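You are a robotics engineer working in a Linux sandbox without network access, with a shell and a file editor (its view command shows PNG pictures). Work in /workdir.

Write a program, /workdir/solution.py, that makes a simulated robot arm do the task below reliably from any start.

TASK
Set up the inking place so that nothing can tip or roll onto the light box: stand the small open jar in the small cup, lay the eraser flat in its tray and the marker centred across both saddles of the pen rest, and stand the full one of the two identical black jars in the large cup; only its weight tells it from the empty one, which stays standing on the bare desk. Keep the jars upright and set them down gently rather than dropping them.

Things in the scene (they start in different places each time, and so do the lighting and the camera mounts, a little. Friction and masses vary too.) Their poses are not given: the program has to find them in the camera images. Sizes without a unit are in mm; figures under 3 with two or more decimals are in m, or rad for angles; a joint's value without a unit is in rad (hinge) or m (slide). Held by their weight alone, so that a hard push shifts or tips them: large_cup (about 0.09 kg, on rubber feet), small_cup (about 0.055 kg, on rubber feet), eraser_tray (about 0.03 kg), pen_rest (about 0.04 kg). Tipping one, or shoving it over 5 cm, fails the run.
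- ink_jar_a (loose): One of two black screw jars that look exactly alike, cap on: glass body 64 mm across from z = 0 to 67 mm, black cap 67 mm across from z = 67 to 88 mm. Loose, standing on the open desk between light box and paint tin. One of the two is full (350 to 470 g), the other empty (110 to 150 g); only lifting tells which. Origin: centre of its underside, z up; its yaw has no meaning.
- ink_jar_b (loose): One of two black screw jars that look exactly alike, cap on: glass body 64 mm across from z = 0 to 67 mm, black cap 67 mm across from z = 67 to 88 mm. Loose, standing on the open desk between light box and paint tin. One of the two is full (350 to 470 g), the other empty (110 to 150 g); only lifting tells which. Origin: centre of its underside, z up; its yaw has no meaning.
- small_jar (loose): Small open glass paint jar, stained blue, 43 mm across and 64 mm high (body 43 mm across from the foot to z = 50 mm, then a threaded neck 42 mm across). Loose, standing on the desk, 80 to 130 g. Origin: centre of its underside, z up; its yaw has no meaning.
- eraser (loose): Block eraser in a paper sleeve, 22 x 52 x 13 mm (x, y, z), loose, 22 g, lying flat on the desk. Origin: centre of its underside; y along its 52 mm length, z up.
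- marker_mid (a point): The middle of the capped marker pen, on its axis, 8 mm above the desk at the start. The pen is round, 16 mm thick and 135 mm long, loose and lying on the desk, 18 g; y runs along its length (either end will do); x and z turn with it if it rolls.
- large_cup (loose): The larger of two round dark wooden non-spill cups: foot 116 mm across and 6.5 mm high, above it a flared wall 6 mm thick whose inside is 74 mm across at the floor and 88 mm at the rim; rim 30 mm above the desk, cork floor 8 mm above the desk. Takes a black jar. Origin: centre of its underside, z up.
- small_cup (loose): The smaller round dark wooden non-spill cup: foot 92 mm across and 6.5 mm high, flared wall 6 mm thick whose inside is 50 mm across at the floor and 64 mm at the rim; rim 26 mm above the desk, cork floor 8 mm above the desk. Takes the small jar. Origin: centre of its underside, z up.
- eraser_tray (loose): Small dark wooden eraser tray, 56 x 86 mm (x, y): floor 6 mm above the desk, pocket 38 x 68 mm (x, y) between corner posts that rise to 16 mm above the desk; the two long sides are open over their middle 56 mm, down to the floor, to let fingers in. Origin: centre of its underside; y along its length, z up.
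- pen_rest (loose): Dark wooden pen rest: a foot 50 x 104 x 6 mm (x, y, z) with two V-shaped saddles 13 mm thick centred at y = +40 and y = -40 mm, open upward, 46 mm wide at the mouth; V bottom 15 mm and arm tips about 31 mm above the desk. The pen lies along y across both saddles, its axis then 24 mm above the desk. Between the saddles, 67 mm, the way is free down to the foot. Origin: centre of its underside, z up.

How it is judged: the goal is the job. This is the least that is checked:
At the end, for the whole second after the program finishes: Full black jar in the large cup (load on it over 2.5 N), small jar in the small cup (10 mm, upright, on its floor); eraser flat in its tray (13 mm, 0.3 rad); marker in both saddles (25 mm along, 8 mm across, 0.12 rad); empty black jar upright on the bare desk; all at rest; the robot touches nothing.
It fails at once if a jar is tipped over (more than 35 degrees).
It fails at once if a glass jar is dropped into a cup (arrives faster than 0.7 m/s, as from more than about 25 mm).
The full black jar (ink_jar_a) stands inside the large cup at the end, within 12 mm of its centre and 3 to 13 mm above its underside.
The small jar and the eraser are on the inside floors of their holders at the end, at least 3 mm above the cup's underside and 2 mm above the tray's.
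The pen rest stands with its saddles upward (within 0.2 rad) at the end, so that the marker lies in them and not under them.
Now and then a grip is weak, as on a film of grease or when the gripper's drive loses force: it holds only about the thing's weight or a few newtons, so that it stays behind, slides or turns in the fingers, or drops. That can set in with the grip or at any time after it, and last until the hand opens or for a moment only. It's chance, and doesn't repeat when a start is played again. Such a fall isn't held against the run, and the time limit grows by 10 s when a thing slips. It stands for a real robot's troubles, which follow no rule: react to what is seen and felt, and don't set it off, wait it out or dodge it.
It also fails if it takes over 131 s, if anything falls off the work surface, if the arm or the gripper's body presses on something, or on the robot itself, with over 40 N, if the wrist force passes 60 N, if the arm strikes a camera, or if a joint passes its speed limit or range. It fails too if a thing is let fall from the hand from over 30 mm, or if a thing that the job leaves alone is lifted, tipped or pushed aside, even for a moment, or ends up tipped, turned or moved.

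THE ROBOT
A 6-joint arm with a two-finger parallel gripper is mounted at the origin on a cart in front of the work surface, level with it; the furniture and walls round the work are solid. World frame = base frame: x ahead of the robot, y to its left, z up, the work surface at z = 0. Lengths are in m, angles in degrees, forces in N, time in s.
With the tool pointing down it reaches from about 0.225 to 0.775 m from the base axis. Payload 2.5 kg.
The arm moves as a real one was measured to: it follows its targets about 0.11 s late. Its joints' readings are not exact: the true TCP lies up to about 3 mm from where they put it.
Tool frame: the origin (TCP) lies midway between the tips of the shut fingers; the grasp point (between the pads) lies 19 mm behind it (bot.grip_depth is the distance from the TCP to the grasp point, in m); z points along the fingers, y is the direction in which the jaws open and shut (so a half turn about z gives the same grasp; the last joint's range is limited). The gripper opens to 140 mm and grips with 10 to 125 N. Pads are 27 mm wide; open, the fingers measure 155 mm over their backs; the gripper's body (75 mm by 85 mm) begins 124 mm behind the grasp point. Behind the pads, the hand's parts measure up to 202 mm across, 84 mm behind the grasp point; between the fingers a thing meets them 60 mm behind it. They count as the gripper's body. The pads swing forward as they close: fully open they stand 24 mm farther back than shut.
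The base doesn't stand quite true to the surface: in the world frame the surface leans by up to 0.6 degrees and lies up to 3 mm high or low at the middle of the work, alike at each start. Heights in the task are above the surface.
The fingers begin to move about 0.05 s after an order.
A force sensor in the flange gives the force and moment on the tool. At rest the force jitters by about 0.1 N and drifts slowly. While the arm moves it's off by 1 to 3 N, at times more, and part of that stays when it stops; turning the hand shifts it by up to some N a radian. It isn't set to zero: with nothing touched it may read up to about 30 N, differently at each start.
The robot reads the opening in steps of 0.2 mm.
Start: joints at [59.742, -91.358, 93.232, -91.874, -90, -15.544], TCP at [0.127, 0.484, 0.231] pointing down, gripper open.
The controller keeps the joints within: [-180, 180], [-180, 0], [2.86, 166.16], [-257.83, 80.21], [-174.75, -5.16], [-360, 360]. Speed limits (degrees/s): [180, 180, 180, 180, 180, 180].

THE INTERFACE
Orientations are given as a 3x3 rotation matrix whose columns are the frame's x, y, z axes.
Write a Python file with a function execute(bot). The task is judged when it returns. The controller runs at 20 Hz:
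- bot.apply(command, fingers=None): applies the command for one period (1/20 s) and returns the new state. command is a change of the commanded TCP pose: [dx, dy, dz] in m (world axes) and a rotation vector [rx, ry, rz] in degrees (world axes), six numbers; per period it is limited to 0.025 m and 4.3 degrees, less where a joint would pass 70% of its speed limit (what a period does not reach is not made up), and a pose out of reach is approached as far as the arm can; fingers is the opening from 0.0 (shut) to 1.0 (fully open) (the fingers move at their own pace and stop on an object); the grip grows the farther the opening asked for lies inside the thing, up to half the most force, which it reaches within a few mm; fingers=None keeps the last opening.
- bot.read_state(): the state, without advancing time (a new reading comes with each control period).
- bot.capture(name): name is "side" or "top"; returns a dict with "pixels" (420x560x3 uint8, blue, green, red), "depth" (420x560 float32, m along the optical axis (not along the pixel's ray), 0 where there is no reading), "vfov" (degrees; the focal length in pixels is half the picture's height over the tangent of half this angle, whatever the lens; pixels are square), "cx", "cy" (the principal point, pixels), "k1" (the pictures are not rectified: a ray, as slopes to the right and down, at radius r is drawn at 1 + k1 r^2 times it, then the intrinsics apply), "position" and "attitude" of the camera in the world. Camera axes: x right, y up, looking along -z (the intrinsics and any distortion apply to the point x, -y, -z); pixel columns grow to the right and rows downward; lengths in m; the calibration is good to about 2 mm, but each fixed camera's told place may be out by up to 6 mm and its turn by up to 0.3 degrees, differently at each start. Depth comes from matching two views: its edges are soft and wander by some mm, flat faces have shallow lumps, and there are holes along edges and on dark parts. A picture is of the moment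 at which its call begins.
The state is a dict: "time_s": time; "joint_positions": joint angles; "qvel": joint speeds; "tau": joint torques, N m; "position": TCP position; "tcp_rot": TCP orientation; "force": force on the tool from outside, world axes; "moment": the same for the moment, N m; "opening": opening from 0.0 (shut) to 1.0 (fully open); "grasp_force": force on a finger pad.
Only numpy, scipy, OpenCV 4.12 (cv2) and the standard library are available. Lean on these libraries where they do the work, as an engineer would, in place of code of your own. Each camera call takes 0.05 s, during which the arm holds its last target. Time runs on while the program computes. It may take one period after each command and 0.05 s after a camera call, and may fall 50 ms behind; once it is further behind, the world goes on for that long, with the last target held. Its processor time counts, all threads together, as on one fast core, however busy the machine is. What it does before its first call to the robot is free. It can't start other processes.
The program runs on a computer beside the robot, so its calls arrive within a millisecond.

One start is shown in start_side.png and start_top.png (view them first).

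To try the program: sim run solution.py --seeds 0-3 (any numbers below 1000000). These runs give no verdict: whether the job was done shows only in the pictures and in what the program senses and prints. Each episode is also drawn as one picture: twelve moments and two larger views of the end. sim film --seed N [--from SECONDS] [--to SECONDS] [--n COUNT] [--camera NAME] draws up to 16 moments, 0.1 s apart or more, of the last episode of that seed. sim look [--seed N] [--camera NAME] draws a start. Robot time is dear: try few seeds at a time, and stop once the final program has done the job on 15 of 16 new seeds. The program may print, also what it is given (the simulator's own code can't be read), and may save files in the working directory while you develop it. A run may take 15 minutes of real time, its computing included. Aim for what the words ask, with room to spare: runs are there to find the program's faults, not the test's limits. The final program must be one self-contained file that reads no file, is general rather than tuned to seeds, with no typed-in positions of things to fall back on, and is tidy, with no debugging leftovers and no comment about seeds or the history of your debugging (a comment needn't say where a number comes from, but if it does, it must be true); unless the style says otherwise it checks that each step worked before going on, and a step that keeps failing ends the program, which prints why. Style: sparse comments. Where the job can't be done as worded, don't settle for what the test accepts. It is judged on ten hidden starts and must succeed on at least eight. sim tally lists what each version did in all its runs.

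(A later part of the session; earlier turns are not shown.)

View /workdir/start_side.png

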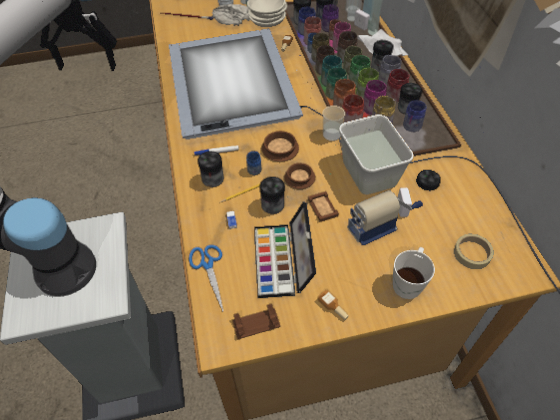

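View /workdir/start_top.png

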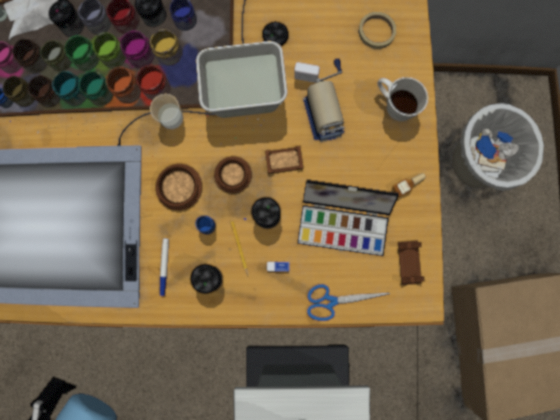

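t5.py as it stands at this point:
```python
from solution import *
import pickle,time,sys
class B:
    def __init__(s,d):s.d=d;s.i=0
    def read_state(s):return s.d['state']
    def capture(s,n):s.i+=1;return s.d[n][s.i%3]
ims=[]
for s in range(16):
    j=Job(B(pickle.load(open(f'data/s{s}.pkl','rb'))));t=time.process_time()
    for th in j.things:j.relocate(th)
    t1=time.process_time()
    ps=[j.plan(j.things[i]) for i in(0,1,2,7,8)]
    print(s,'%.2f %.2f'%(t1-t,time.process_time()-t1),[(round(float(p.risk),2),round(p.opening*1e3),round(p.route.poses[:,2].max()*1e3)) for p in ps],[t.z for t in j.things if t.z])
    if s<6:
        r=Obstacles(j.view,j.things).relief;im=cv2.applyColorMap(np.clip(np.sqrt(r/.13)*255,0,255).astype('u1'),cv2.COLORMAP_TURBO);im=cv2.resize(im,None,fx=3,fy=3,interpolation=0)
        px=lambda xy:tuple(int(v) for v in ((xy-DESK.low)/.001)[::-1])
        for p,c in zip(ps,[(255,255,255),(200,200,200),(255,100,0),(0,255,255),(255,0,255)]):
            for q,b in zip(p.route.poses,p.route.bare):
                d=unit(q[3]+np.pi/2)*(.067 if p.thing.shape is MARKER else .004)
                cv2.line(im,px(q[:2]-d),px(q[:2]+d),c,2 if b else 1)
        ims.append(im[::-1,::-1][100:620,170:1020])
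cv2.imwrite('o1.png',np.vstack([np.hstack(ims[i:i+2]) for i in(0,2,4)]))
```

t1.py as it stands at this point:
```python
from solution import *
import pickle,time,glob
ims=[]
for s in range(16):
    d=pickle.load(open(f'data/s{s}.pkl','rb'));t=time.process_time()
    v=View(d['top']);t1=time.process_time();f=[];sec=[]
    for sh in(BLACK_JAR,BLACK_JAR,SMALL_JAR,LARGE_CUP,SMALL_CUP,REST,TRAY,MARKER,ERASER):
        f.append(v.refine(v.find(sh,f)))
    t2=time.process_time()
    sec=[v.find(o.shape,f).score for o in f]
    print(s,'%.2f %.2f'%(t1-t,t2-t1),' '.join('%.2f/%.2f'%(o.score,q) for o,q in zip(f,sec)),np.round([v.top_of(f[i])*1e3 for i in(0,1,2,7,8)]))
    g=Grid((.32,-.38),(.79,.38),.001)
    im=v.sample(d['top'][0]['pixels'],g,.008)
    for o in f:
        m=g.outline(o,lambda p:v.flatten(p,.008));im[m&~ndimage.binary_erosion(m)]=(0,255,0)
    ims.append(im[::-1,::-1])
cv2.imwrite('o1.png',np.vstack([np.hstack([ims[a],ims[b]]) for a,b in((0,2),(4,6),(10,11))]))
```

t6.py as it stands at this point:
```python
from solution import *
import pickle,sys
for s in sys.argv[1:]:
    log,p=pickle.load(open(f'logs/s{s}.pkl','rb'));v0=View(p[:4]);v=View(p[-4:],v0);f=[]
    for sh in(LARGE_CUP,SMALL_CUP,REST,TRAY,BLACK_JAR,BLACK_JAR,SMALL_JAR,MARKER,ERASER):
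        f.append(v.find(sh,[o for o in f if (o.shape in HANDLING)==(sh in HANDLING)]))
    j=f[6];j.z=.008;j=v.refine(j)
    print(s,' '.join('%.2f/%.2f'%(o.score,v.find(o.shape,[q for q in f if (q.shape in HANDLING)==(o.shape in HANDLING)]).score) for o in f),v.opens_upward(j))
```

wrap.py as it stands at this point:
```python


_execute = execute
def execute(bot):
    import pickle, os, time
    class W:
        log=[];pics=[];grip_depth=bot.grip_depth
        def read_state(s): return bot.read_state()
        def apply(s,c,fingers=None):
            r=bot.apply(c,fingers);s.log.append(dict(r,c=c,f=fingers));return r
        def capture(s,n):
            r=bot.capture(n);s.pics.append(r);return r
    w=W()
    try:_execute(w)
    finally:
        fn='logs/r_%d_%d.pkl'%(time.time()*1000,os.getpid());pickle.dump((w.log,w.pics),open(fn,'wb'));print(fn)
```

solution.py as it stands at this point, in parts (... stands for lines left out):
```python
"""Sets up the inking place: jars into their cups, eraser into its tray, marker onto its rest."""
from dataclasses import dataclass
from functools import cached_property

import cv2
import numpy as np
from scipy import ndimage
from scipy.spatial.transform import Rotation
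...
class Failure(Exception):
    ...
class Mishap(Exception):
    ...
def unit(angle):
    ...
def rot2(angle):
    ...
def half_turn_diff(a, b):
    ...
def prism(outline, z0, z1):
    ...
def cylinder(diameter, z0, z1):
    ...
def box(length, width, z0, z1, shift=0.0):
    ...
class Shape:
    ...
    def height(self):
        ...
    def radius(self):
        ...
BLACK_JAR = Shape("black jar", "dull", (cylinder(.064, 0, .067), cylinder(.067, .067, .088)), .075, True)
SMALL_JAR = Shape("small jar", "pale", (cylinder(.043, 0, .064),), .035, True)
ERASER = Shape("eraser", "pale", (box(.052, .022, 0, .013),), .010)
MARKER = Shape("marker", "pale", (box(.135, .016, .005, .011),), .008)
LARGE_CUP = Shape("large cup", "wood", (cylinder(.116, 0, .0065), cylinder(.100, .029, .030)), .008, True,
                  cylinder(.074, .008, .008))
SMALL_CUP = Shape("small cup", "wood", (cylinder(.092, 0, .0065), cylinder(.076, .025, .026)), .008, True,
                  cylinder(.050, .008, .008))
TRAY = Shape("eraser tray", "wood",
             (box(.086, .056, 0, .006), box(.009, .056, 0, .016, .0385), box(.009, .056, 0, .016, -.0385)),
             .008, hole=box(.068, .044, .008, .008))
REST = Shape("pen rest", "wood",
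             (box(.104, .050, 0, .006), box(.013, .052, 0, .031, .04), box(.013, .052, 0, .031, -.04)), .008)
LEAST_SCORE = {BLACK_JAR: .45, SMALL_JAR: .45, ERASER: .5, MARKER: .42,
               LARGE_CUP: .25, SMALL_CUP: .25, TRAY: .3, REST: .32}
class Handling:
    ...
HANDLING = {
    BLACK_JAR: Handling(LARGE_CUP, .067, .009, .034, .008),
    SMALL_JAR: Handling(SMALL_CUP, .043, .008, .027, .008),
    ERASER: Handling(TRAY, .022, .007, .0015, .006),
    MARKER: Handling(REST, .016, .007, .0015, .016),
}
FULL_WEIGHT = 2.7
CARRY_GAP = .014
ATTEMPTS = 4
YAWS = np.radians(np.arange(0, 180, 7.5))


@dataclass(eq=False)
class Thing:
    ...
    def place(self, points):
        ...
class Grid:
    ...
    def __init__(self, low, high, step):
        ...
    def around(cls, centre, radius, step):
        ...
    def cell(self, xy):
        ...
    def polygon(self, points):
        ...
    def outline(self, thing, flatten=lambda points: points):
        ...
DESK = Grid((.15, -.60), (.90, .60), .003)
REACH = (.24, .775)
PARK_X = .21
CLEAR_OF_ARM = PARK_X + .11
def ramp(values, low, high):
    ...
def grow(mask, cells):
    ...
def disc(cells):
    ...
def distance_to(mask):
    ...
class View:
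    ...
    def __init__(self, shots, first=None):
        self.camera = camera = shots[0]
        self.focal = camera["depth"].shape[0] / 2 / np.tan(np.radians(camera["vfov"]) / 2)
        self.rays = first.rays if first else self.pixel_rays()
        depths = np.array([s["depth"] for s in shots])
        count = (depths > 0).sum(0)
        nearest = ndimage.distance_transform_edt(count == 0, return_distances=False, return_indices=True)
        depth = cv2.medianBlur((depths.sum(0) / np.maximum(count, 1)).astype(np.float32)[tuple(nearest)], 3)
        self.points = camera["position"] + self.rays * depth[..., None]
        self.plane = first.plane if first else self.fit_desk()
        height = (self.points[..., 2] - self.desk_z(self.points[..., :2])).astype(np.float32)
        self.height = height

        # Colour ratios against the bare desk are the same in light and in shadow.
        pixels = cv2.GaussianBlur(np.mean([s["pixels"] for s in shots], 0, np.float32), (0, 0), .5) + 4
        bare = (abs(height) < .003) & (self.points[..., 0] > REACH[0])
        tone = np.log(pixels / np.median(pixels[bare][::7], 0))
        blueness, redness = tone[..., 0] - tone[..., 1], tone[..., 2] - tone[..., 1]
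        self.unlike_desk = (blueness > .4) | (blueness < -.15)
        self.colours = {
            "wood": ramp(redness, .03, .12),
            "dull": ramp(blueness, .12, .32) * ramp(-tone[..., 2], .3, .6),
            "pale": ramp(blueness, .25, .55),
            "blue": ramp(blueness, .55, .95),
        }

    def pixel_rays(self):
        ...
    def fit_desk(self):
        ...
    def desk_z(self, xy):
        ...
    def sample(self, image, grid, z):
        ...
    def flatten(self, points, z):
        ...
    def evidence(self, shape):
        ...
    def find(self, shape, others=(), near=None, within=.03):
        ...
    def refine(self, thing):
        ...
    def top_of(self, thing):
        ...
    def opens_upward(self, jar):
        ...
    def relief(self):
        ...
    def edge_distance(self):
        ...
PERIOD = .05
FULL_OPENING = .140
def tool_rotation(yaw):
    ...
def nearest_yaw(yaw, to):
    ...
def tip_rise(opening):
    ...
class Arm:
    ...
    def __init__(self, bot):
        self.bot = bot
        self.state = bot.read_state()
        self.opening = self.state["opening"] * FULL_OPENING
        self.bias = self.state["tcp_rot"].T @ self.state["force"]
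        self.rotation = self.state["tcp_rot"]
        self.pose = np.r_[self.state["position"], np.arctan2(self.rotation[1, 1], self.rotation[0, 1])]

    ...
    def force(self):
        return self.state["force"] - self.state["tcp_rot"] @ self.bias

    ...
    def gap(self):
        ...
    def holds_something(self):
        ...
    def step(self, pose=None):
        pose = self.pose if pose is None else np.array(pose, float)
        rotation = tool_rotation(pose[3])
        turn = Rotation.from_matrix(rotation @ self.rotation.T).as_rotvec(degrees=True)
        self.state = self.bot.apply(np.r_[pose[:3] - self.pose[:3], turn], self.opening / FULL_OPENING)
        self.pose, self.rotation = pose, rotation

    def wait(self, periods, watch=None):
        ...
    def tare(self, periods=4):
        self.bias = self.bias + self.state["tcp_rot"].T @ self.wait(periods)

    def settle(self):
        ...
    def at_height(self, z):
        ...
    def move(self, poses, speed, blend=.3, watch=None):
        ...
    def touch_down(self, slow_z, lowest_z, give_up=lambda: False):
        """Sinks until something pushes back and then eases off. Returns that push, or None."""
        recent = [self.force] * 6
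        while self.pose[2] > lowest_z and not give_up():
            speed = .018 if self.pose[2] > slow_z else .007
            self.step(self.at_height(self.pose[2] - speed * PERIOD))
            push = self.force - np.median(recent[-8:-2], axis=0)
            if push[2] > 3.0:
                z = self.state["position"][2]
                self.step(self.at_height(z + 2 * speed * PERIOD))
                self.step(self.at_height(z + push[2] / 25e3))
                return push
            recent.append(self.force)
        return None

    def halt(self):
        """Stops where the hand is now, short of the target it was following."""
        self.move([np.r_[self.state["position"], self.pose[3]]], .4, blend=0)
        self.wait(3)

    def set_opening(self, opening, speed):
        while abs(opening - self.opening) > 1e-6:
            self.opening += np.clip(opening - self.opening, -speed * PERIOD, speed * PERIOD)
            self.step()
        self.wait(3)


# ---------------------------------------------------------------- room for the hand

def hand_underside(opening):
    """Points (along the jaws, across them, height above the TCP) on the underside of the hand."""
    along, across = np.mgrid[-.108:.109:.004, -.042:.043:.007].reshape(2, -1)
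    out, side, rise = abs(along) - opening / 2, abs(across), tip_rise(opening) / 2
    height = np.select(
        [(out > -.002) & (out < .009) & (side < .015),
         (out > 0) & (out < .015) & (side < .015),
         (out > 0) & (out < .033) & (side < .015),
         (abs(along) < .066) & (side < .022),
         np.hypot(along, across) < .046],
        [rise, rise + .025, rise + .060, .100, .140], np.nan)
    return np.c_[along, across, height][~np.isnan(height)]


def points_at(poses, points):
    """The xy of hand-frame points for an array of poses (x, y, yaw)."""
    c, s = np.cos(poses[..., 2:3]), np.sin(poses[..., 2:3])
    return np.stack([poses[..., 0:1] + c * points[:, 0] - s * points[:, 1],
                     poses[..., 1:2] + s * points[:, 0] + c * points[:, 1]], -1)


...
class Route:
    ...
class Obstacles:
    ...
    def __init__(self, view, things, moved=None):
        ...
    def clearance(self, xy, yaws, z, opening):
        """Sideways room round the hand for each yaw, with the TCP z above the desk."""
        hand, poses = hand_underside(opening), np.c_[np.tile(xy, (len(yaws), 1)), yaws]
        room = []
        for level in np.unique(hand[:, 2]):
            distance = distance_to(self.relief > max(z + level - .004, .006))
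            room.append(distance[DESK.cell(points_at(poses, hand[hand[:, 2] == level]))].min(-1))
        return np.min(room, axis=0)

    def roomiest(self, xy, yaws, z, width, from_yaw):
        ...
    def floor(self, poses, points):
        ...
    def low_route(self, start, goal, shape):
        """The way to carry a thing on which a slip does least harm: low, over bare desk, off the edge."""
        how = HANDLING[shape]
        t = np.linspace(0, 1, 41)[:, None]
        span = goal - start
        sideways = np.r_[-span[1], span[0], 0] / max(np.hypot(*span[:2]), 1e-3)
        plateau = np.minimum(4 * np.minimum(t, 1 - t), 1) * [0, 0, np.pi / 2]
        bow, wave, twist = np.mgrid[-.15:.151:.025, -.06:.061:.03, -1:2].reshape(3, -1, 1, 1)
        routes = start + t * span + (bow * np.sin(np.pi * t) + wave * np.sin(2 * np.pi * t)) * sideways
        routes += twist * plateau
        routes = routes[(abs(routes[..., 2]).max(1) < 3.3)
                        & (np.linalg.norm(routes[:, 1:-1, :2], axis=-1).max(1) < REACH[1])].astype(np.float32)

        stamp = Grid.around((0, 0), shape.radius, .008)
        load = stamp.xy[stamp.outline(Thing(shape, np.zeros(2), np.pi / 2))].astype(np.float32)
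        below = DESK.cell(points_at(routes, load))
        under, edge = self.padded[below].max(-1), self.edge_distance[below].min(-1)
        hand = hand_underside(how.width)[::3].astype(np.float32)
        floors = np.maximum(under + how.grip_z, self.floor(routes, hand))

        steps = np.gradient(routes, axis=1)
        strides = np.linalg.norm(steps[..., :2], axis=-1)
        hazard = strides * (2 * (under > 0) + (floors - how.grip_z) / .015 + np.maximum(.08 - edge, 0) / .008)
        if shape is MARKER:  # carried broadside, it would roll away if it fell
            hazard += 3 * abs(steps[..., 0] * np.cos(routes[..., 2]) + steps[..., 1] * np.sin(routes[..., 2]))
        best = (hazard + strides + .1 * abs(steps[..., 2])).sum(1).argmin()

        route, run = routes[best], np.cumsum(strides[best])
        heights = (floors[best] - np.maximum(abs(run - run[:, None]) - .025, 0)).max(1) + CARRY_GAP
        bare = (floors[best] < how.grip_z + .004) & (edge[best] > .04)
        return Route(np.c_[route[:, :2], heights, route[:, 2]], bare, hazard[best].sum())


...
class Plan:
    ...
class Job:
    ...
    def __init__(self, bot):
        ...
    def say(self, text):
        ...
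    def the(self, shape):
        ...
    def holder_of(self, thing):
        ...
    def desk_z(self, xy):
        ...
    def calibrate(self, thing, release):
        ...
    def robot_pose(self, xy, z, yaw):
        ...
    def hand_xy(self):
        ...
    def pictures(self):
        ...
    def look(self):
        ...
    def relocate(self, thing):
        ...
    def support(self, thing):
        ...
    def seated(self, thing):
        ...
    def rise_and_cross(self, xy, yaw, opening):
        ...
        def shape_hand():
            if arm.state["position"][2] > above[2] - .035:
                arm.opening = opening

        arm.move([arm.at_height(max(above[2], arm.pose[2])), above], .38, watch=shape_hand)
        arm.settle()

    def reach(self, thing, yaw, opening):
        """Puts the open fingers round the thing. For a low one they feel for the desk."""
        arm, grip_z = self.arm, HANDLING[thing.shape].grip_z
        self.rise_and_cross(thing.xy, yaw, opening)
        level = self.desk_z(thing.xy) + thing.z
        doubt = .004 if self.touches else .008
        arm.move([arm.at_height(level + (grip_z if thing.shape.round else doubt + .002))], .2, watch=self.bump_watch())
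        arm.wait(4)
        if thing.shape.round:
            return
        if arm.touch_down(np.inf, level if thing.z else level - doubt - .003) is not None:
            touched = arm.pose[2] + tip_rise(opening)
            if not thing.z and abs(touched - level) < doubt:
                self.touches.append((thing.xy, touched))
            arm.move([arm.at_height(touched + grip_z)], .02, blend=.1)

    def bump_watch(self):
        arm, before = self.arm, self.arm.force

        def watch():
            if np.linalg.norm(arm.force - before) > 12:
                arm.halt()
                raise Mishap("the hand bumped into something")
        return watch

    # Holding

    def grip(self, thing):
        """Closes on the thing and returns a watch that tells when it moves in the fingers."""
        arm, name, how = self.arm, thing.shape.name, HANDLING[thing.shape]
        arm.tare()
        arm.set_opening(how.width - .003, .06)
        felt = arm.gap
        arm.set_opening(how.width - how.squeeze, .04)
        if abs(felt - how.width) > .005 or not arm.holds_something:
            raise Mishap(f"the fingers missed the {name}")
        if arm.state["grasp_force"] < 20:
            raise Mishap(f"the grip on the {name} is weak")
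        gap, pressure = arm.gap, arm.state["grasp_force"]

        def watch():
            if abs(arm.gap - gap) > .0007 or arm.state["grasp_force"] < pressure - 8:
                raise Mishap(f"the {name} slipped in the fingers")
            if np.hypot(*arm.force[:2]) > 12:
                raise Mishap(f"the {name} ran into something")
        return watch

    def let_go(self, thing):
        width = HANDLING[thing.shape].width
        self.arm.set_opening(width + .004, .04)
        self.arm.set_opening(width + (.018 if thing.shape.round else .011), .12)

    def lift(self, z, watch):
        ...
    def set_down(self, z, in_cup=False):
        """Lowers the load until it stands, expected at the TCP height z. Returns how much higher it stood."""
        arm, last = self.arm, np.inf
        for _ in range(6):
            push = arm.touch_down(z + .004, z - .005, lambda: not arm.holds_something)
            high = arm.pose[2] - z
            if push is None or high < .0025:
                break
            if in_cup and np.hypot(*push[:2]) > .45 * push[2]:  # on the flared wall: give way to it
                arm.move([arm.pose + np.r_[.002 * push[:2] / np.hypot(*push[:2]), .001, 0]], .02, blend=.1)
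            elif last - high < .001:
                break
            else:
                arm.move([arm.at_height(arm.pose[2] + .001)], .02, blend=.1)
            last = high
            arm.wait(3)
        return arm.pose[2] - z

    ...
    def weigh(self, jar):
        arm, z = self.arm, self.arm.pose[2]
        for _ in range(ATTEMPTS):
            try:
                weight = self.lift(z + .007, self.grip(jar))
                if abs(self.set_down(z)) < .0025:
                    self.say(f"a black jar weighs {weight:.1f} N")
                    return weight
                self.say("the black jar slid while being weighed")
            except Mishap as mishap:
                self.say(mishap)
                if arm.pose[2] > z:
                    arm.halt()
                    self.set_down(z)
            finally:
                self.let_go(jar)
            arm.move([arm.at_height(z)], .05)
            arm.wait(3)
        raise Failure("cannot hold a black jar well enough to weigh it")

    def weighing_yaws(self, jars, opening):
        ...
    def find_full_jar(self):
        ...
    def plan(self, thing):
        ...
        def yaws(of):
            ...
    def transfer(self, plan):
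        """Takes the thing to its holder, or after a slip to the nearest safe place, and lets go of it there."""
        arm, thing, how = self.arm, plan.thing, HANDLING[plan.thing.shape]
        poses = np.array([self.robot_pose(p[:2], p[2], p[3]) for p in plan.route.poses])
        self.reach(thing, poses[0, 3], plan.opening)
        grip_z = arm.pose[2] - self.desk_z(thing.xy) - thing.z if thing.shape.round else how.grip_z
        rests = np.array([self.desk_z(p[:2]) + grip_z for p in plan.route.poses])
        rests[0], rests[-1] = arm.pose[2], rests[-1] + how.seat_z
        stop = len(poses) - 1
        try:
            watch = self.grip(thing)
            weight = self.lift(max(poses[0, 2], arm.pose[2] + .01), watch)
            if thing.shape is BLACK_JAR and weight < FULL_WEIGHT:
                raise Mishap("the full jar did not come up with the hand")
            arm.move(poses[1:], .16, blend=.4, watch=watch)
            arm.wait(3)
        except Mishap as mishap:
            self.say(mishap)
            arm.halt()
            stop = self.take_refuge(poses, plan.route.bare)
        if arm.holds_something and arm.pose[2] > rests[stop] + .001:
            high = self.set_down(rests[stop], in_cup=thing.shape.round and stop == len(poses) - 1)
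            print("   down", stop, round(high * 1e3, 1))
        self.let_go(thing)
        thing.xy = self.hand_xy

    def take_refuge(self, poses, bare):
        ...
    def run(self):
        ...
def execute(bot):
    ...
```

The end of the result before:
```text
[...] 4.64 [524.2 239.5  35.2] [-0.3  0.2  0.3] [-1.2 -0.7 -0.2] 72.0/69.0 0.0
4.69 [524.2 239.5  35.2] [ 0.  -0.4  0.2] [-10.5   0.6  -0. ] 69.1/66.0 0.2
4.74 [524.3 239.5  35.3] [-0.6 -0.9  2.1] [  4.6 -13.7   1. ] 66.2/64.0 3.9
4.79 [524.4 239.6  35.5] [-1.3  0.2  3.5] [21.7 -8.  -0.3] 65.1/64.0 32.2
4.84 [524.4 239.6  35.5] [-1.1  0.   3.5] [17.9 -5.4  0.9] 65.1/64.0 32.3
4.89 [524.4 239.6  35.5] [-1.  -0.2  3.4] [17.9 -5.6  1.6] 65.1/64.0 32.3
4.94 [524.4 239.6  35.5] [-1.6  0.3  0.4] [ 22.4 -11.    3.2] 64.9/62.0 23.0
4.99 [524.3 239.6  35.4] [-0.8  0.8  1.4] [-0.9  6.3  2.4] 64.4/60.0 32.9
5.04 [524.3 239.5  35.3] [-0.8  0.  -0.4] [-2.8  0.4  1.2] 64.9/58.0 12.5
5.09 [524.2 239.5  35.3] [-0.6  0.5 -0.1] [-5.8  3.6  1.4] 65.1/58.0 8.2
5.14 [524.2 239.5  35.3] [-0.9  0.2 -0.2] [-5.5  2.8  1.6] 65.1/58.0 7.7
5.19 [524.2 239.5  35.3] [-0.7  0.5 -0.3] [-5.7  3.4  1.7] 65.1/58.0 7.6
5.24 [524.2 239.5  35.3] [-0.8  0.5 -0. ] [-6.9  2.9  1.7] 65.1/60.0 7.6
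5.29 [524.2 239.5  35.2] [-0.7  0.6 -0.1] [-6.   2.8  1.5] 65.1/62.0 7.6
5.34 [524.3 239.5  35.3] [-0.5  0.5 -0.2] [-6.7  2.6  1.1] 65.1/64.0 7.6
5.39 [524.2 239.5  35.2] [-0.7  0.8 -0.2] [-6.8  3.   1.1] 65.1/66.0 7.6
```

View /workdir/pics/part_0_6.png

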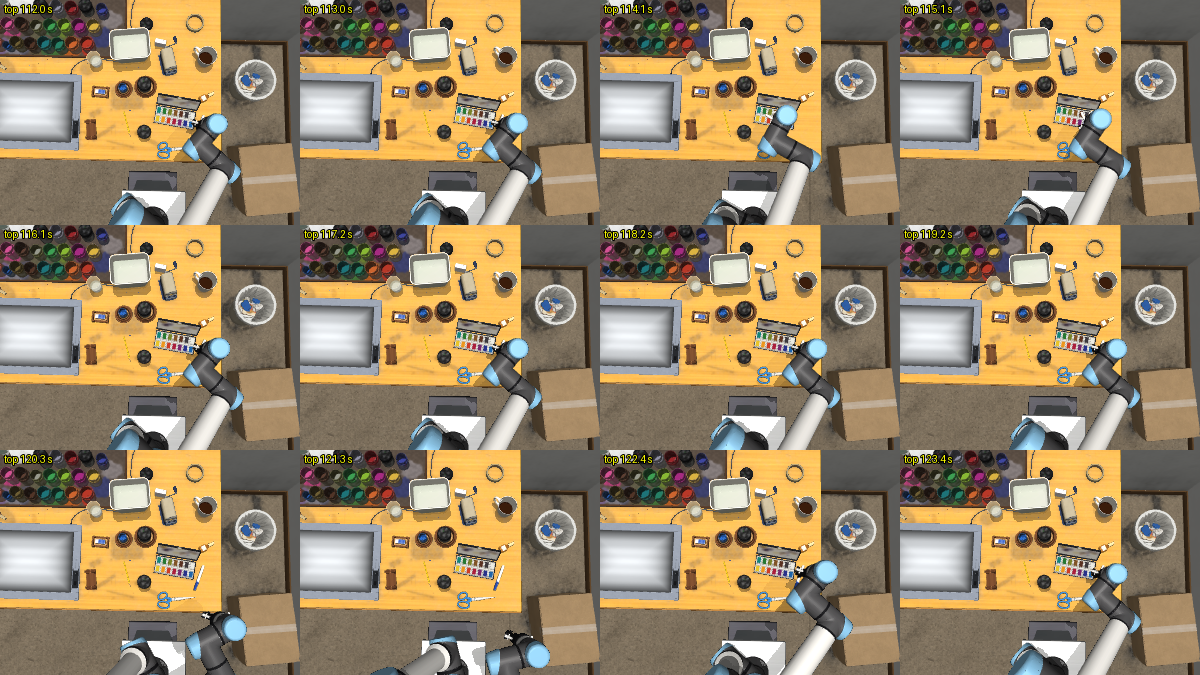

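```bash
cd /workdir; cat > t7.py <<'E'
from solution import *
import pickle,sys
for s in sys.argv[1:]:
    log,p=pickle.load(open(f'logs/s{s}.pkl','rb'));v0=View(p[:4])
    g=[l['grasp_force']>3 and l['opening']<.11 for l in log]
    for i in np.flatnonzero(np.diff(np.array(g,int))):
        l=log[i];print(s,'grip' if g[i+1] else 'rel ',round(l['time_s'],1),np.round(l['position']*1e3,1),round(np.degrees(np.arctan2(l['tcp_rot'][1,1],l['tcp_rot'][0,1]))))
    for k in range(16,len(p)-2,4):
        v=View(p[k:k+4],v0);m=v.refine(v.find(MARKER));print('  look',k//4,np.round(m.xy*1e3,1),round(np.degrees(m.yaw)),round(m.score,2))
E
python3 t7.py 6 10 11; sim film --seed 6 --from 118.2 --to 123.4 --n 4 --camera top
```

```text
6 grip 83.2 [ 465.  -256.2    2.6] -90
6 rel  90.5 [ 470.6 -227.     3.3] -108
6 grip 97.0 [ 470.7 -225.7    2.7] -109
6 rel  104.7 [ 470.7 -225.7    3.4] -109
6 grip 111.2 [ 471.2 -224.3    2.7] -109
6 rel  118.8 [ 471.2 -224.3    3.3] -109
  look 4 [ 463.7 -258.9] 180 0.58
  look 5 [ 463.7 -258.9] 180 0.57
  look 6 [ 463.7 -258.9] 180 0.58
  look 7 [ 463.7 -258.9] 180 0.57
  look 8 [ 469.4 -228.4] 161 0.71
  look 9 [ 469.9 -226.9] 161 0.71
10 grip 73.7 [446.5 330.8   5.7] -94
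10 rel  77.7 [436.5 259.    5.9] -43
10 grip 84.6 [435.4 258.5   5.6] -43
10 rel  88.9 [413.5 185.9   7.1] 7
10 grip 95.6 [411.6 186.8   5.4] 8
10 rel  103.4 [436.3  40.6   4.1] 35
10 grip 110.5 [435.8  40.8   4.4] 33
10 rel  114.9 [458.8  -1.9   4.7] -17
  look 4 [446.5 333.3] 176 0.62
  look 5 [446.5 333.3] 176 0.63
  look 6 [435.4 260.9] 47 0.63
  look 7 [411.5 189.3] 98 0.65
  look 8 [435.7  43.2] 123 0.62
  look 9 [4.57e+02 4.00e-01] 73 0.63
11 grip 58.6 [449.1 320.2   5.6] -91
11 rel  64.9 [483.5 232.8   5.5] -144
11 grip 71.9 [483.2 234.8   5. ] -145
11 rel  80.9 [496.2  72.    4.7] -35
11 grip 88.3 [496.4  74.4   4.3] -35
11 rel  89.1 [496.4  74.4   4.3] -35
11 grip 96.6 [493.7  75.    4.3] -35
11 rel  103.0 [ 441.1 -259.1   19.6] -84
  look 4 [439.6 317.7] -1 0.66
  look 5 [473.9 232.5] 126 0.73
  look 6 [486.9  71.9] 55 0.68
  look 7 [484.2  72.5] 55 0.68
  look 8 [ 431.8 -263.1] 6 0.88
picture: /workdir/pics/part_2_6.png
```

```bash
cd /workdir; cat > t8.py <<'E'
from solution import *
import pickle,sys
log,p=pickle.load(open(f'logs/s6.pkl','rb'));v0=View(p[:4]);v=View(p[32:36],v0);m=v.refine(v.find(MARKER))
for dy in(0,.0015,.003):
    m2=Thing(MARKER,m.xy+[0,dy],m.yaw);o=Obstacles(v,[m2],m2)
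    print([o.clearance(m2.xy,np.array([m.yaw+np.pi/2]),.0015,w) for w in(.038,.032,.027)])
g=Grid.around(m.xy,.09,.0003);im=v.sample(p[33]['pixels'],g,.008)
r=o.relief[DESK.cell(g.xy)];c=cv2.applyColorMap(np.clip(r/.03*255,0,255).astype('u1'),cv2.COLORMAP_TURBO)
h=hand_underside(.038);h=h[h[:,2]<.01]
for q in points_at(np.r_[m2.xy,m.yaw+np.pi/2],h):
    a,b=g.cell(q)
    for I in(im,c):cv2.circle(I,(int(b),int(a)),3,(0,0,255),-1)
cv2.imwrite('o1.png',np.hstack([im[::-1,::-1],c[::-1,::-1]]))
E
python3 t8.py
```

View /workdir/o1.png

```text
[array([0.], dtype=float32), array([0.002865], dtype=float32), array([0.00573], dtype=float32)]
[array([0.], dtype=float32), array([0.002865], dtype=float32), array([0.00573], dtype=float32)]
[array([0.], dtype=float32), array([0.], dtype=float32), array([0.002865], dtype=float32)]
```

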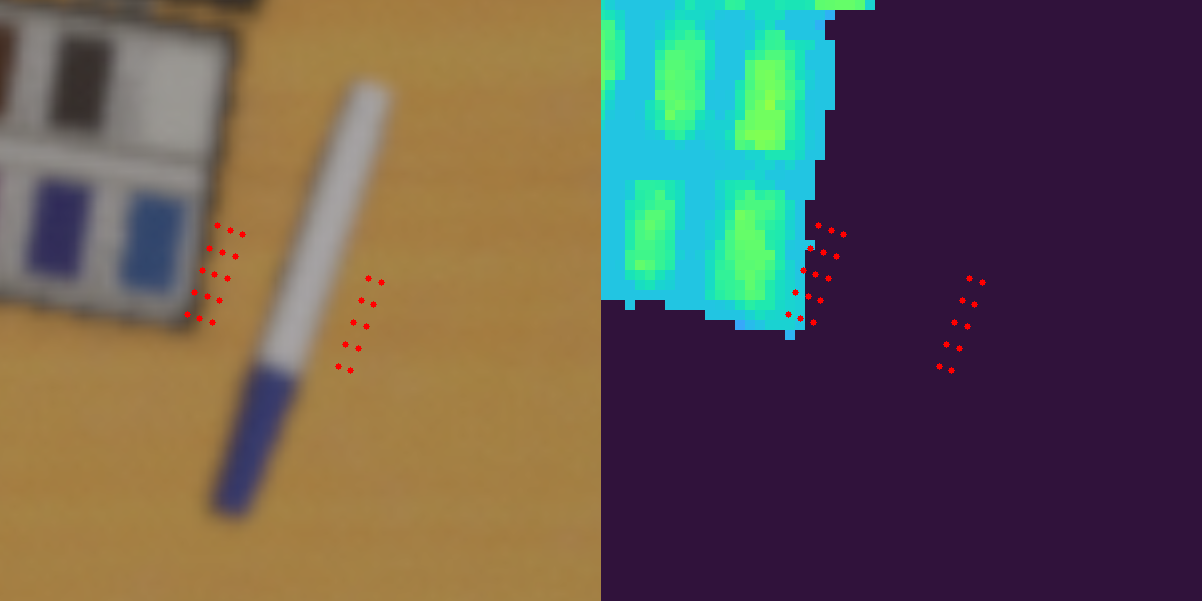

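```bash
cd /workdir; cat > t9.py <<'E'
from solution import *
import pickle,sys
ims=[]
for s in sys.argv[1:]:
    log,p=pickle.load(open(f'logs/s{s}.pkl','rb'));v0=View(p[:4]);n=len(p)//4*4;v=View(p[n-4:n],v0)
    c0=v0.refine(v0.find(LARGE_CUP));c=v.refine(v.find(LARGE_CUP));j=v.find(BLACK_JAR,near=c.xy);j.z=.008;j=v.refine(j)
    s0=v0.refine(v0.find(SMALL_CUP));sc=v.refine(v.find(SMALL_CUP));k=v.find(SMALL_JAR,near=sc.xy);k.z=.008;k=v.refine(k)
    rel=[l for a,l in zip(log[1:],log) if l['grasp_force']>3 and a['grasp_force']<=3 and np.linalg.norm(l['position'][:2]-c.xy)<.02][-1]
    print(s,'cup moved',np.round((c.xy-c0.xy)*1e3,1),'jar',np.round((j.xy-c0.xy)*1e3,1),'yaw',round(np.degrees(np.arctan2(rel['tcp_rot'][1,1],rel['tcp_rot'][0,1]))),'small cup',np.round((sc.xy-s0.xy)*1e3,1),np.round((k.xy-s0.xy)*1e3,1))
    g=Grid.around(c.xy,.075,.0006);I=np.mean([q['pixels'] for q in p[n-4:n]],0).astype('f4')
    im=(255*(v.sample(I,g,.008)/255)**.6).astype('u1');d=cv2.cvtColor((v.sample(v.colours['dull'],g,.008)*255).astype('u1'),8)
    m=g.outline(j,lambda q:v.flatten(q,.008))
    for I in(im,d):I[m&~ndimage.binary_erosion(m)]=(0,255,0)
    ims.append(np.vstack([im,d]))
cv2.imwrite('o1.png',np.hstack(ims[-7:]))
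E
python3 t9.py 2 3 4 5 6 7 8 9 10 11
```

View /workdir/o1.png

```text
2 cup moved [0.9 0.2] jar [0.2 1.5] yaw -105 small cup [0.2 0.2] [1.2 1. ]
3 cup moved [0.9 0.1] jar [ 1.3 -1.5] yaw -15 small cup [0.2 0.5] [-0.6  0.1]
4 cup moved [0.9 0.2] jar [-0.5 -1.5] yaw 60 small cup [1.1 0.5] [ 1.5 -0.7]
5 cup moved [0.6 0.4] jar [-0.1  0.1] yaw -105 small cup [0.2 0.6] [1.7 0.4]
6 cup moved [1.1 0.1] jar [-0.6  4.2] yaw -8 small cup [-0.1 -0.1] [1.2 0.2]
7 cup moved [0.3 0.2] jar [-3.5 -0.2] yaw 0 small cup [-0.1 -0.1] [2.5 1.3]
8 cup moved [ 0.3 -0.1] jar [-0.2  0.4] yaw 0 small cup [0.3 0.4] [ 1.9 -0. ]
9 cup moved [0.5 0. ] jar [-2.  -1.3] yaw -23 small cup [ 0.4 -0.1] [ 1.3 -0.1]
10 cup moved [0.5 0.9] jar [0.3 0. ] yaw -53 small cup [-1.4 -1. ] [ 1.2 -0.4]
11 cup moved [0.4 0.4] jar [-3.2 -1.1] yaw -22 small cup [-0.3 -0.1] [1.7 0.6]
```

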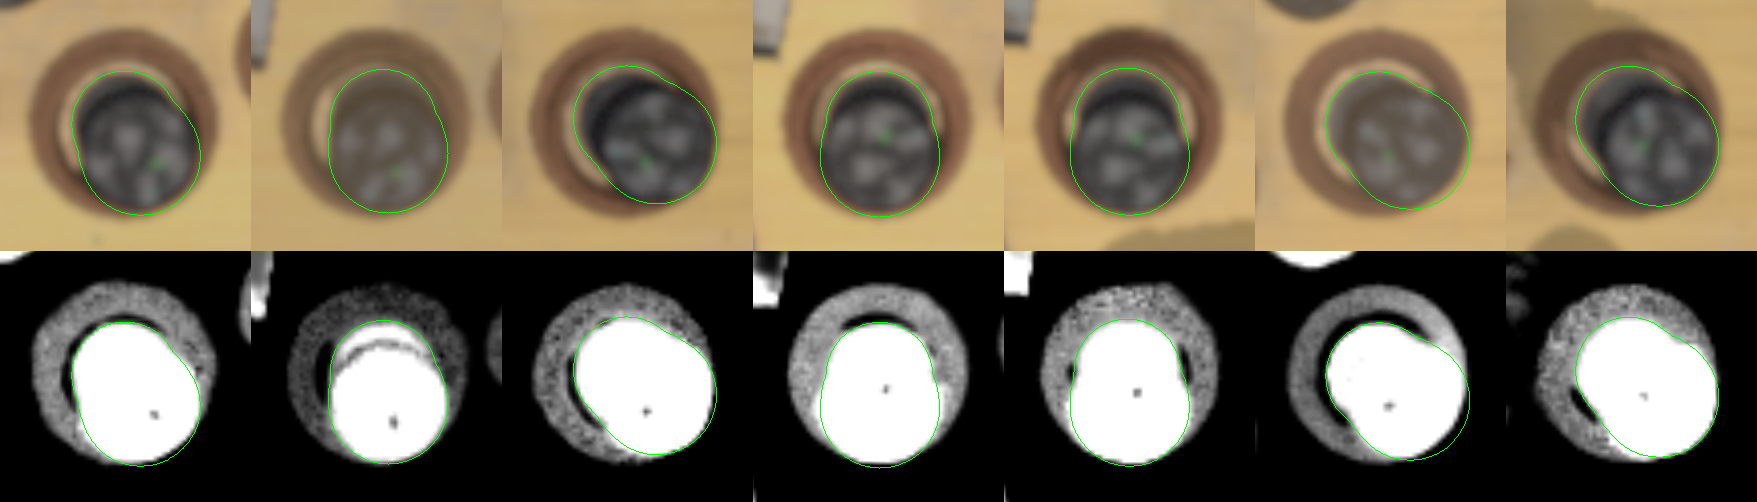

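```bash
cd /workdir; python3 - <<'E'
s=open('solution.py').read()
def R(a,b):
    global s
    assert s.count(a)==1,(s.count(a),a)
    s=s.replace(a,b)
R("from dataclasses","from collections import deque\nfrom dataclasses")
R('''ramp(blueness, .12, .32) * ramp(-tone[..., 2], .3, .6),''','''ramp(blueness, .12, .32) * ramp(-tone[..., 2], .3, .6) * ramp(-redness, -.1, -.04),''')
R('''        self.bias = self.state["tcp_rot"].T @ self.state["force"]
''','''        self.bias = self.state["force"]
        self.forces = deque([self.bias] * 7, maxlen=7)
''')
R('''        return self.state["force"] - self.state["tcp_rot"] @ self.bias
''','''        return self.state["force"] - self.bias

    @property
    def push(self):
        """The sudden part of the force, without the sensor's slow wandering."""
        return self.forces[-1] - np.median(list(self.forces)[:-2], axis=0)
''')
R('''        self.pose, self.rotation = pose, rotation
''','''        self.pose, self.rotation = pose, rotation
        self.forces.append(self.state["force"])
''')
R('''self.bias + self.state["tcp_rot"].T @ self.wait(periods)''','''self.bias + self.wait(periods)''')
R('''        recent = [self.force] * 6
''','')
R('''self.force - np.median(recent[-8:-2], axis=0)''','self.push')
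R('''            recent.append(self.force)
''','')
R('''    def halt(self):
        """Stops where the hand is now, short of the target it was following."""
        self.move([np.r_[self.state["position"], self.pose[3]]], .4, blend=0)
        self.wait(3)
''','''    def check_for_bump(self):
        if np.linalg.norm(self.push) > 12:
            self.move([np.r_[self.state["position"], self.pose[3]]], .45, blend=0)
            raise Mishap("the hand or its load bumped into something")
''')
a=s.index("def hand_underside");b=s.index("def points_at")
s=s[:a]+'''def hand_underside(opening):
    """Points (along the jaws, across them, height above the TCP) on the underside of the hand."""
    pad, rise = opening / 2, tip_rise(opening) / 2
    tiers = [(pad, pad + .008, .014, rise), (pad + .015, pad + .015, .014, rise + .025),
             (pad + .024, pad + .033, .014, rise + .060), (0, .066, .021, .100), (0, .042, .038, .140)]
    points = [(side * along, across, height) for inner, outer, half_width, height in tiers for side in (-1, 1)
              for along in np.linspace(inner, outer, 1 + int(np.ceil((outer - inner) / .012)))
              for across in np.linspace(-half_width, half_width, 4)]
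    return np.array(points)


'''+s[b:]
R('''            distance = distance_to(self.relief > max(z + level - .004, .006))
''','''            blocked = self.relief > max(z + level - .004, .006)
            distance = distance_to(blocked) - distance_to(~blocked)
''')
R("hand_underside(how.width)[::3].astype","hand_underside(how.width).astype")
R('''        bare = (floors[best] < how.grip_z + .004) & (edge[best] > .04)
''','''        open_hand = self.floor(route, hand_underside(how.width + .026))
        bare = (np.maximum(floors[best], open_hand) < how.grip_z + .004) & (edge[best] > .04)
''')
R("(2 * (under > 0)","(3 * (under > 0)")
a=s.index("    def reach(");b=s.index("    def let_go")
s=s[:a]+'''    def reach(self, thing, yaw, opening):
        """Puts the open fingers round the thing. For a low one they feel for the desk."""
        arm, grip_z = self.arm, HANDLING[thing.shape].grip_z
        self.rise_and_cross(thing.xy, yaw, opening)
        desk = self.desk_z(thing.xy)
        level = desk + thing.z
        doubt = .004 if self.touches else .008
        goal = level + (grip_z if thing.shape.round else doubt + .001)
        beside = Obstacles(self.view, self.things, thing).floor(np.r_[thing.xy, yaw], hand_underside(opening))
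        free = max(goal, desk + beside + .008, level + .018)
        arm.move([arm.at_height(free)], .2, watch=arm.check_for_bump)
        arm.wait(4)
        if thing.shape.round:
            if arm.touch_down(-np.inf, goal) is not None:
                raise Mishap(f"something is in the way beside the {thing.shape.name}")
        elif arm.touch_down(goal, level if thing.z else level - doubt - .003) is not None:
            touched = arm.pose[2] + tip_rise(opening)
            if not thing.z and abs(touched - level) < doubt:
                self.touches.append((thing.xy, touched))
            arm.move([arm.at_height(touched + grip_z)], .02, blend=.1)

    # Holding

    def grip(self, thing):
        """Closes firmly on the thing and returns a watch that tells when it moves in the fingers."""
        arm, name, how = self.arm, thing.shape.name, HANDLING[thing.shape]
        for _ in range(ATTEMPTS):
            arm.tare()
            arm.set_opening(how.width - .003, .06)
            felt = arm.gap
            arm.set_opening(how.width - how.squeeze, .04)
            if abs(felt - how.width) > .005 or not arm.holds_something:
                raise Mishap(f"the fingers missed the {name}")
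            if arm.state["grasp_force"] > FIRM_GRIP:
                break
            self.say(f"the grip on the {name} is weak")
            self.let_go(thing)
        else:
            raise Mishap(f"no firm grip on the {name}")
        gap, pressure = arm.gap, arm.state["grasp_force"]

        def watch():
            if abs(arm.gap - gap) > .0007 or arm.state["grasp_force"] < pressure - 8:
                raise Mishap(f"the {name} slipped in the fingers")
        return watch

'''+s[b:]
R("CARRY_GAP = .014","FIRM_GRIP = 40\nCARRY_GAP = .014")
R('''                if arm.pose[2] > z:
                    arm.halt()
''','''                if arm.pose[2] > z:
                    arm.wait(3)
''')
R('''            arm.move(poses[1:], .16, blend=.4, watch=watch)''','''            arm.move(poses[1:], .16, blend=.4, watch=lambda: (watch(), arm.check_for_bump()))''')
R('''            arm.halt()
''','''            arm.wait(3)
''')
open('solution.py','w').write(s)
w=open('wrap.py').read()
w=w.replace("s.pics.append(r)","s.pics.append(r) if len(s.pics)<32 else None")
open('wrap.py','w').write(w)
E
OMP_NUM_THREADS=1 python3 t5.py; OMP_NUM_THREADS=1 python3 t1.py | cut -c1-40; python3 t9.py 6 7 9 10 11; python3 t6.py 7 8 9 11; python3 t8.py
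```

```text
0 0.24 0.36 [(1.2, 89, 78), (1.2, 89, 78), (0.38, 65, 67), (3.5, 38, 77), (0.22, 44, 32)] []
1 0.23 0.32 [(0.91, 89, 78), (1.28, 89, 136), (0.97, 65, 67), (3.69, 38, 105), (0.28, 44, 32)] []
2 0.24 0.33 [(0.9, 89, 78), (1.08, 89, 131), (0.41, 65, 67), (3.83, 38, 104), (0.82, 44, 42)] []
3 0.24 0.33 [(0.91, 89, 78), (1.15, 89, 132), (0.61, 65, 67), (4.61, 38, 80), (1.02, 44, 42)] []
4 0.23 0.32 [(1.51, 89, 103), (0.92, 89, 78), (0.37, 65, 67), (3.44, 38, 105), (1.13, 44, 80)] []
5 0.23 0.32 [(0.62, 89, 78), (1.34, 89, 112), (0.36, 65, 67), (3.16, 38, 80), (0.97, 44, 79)] []
6 0.23 0.32 [(1.0, 89, 78), (0.97, 89, 117), (0.36, 65, 67), (3.49, 38, 104), (0.7, 44, 46)] []
7 0.23 0.32 [(0.58, 89, 78), (1.2, 89, 78), (0.89, 65, 67), (3.72, 38, 104), (0.2, 44, 32)] []
8 0.24 0.32 [(1.01, 89, 78), (1.26, 89, 112), (0.37, 65, 67), (3.72, 38, 77), (0.82, 44, 64)] []
9 0.25 0.34 [(1.17, 89, 78), (1.08, 89, 133), (0.38, 65, 67), (3.48, 38, 60), (1.27, 44, 32)] []
10 0.25 0.33 [(0.54, 89, 78), (1.2, 89, 78), (0.79, 65, 67), (4.56, 38, 104), (0.21, 44, 32)] []
11 0.24 0.33 [(0.57, 89, 78), (1.41, 89, 89), (0.72, 65, 67), (3.52, 38, 105), (0.24, 44, 42)] []
12 0.25 0.33 [(0.54, 89, 78), (1.3, 89, 112), (0.38, 65, 67), (3.11, 38, 104), (1.11, 44, 80)] []
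13 0.24 0.33 [(0.96, 89, 78), (0.96, 89, 78), (0.5, 65, 67), (3.47, 38, 80), (0.54, 44, 78)] []
14 0.24 0.34 [(0.62, 89, 78), (1.22, 89, 78), (0.97, 65, 67), (4.37, 38, 104), (0.22, 44, 33)] []
15 0.25 0.33 [(0.92, 89, 78), (0.87, 89, 78), (0.37, 65, 67), (3.81, 38, 104), (0.21, 44, 32)] []
0 0.07 0.80 0.79/0.23 0.78/0.23 0.82/0.3
1 0.06 0.81 0.88/0.29 0.82/0.29 0.75/0.3
2 0.06 0.82 0.84/0.26 0.79/0.26 0.79/0.2
3 0.06 0.77 0.82/0.24 0.79/0.24 0.76/0.2
4 0.06 0.77 0.85/0.30 0.84/0.30 0.81/0.2
5 0.06 0.78 0.84/0.34 0.83/0.34 0.81/0.2
6 0.06 0.79 0.79/0.32 0.76/0.32 0.73/0.1
7 0.06 0.76 0.83/0.32 0.80/0.32 0.79/0.3
8 0.06 0.78 0.88/0.30 0.80/0.30 0.81/0.3
9 0.06 0.79 0.83/0.34 0.74/0.34 0.79/0.2
10 0.06 0.78 0.83/0.22 0.74/0.22 0.71/0.
11 0.06 0.78 0.89/0.29 0.83/0.29 0.76/0.
12 0.06 0.79 0.85/0.31 0.83/0.31 0.79/0.
13 0.06 0.80 0.83/0.22 0.77/0.22 0.75/0.
14 0.06 0.81 0.88/0.24 0.81/0.24 0.81/0.
15 0.06 0.78 0.75/0.31 0.73/0.31 0.70/0.
6 cup moved [1.1 0.1] jar [-1.2  4. ] yaw -8 small cup [-0.1 -0.1] [1.2 0.2]
7 cup moved [0.3 0.2] jar [-4.3 -1.7] yaw 0 small cup [-0.1 -0.1] [2.5 1.3]
9 cup moved [0.5 0. ] jar [-4.7 -1.6] yaw -23 small cup [ 0.4 -0.1] [ 1.3 -0.1]
10 cup moved [0.5 0.9] jar [-0.6 -0.8] yaw -53 small cup [-1.4 -1. ] [ 1.2 -0.4]
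11 cup moved [0.4 0.4] jar [-3.9 -2.6] yaw -22 small cup [-0.3 -0.1] [1.7 0.6]
7 0.60/0.12 0.70/0.17 0.48/0.27 0.71/0.26 0.93/0.33 0.80/0.33 0.93/0.35 0.89/0.41 0.92/0.52 True
8 0.68/0.11 0.74/0.16 0.48/0.27 0.77/0.26 0.90/0.32 0.81/0.32 0.93/0.31 0.87/0.34 0.95/0.37 True
9 0.60/0.12 0.66/0.16 0.45/0.26 0.62/0.26 0.91/0.35 0.72/0.35 0.91/0.27 0.88/0.29 0.93/0.35 True
11 0.54/0.12 0.62/0.18 0.40/0.28 0.52/0.26 0.92/0.29 0.82/0.29 0.92/0.22 0.88/0.50 0.90/0.50 True
[array([-0.002865], dtype=float32), array([0.002865], dtype=float32), array([0.00573], dtype=float32)]
[array([-0.002865], dtype=float32), array([0.002865], dtype=float32), array([0.002865], dtype=float32)]
[array([-0.00573], dtype=float32), array([-0.002865], dtype=float32), array([0.002865], dtype=float32)]
```

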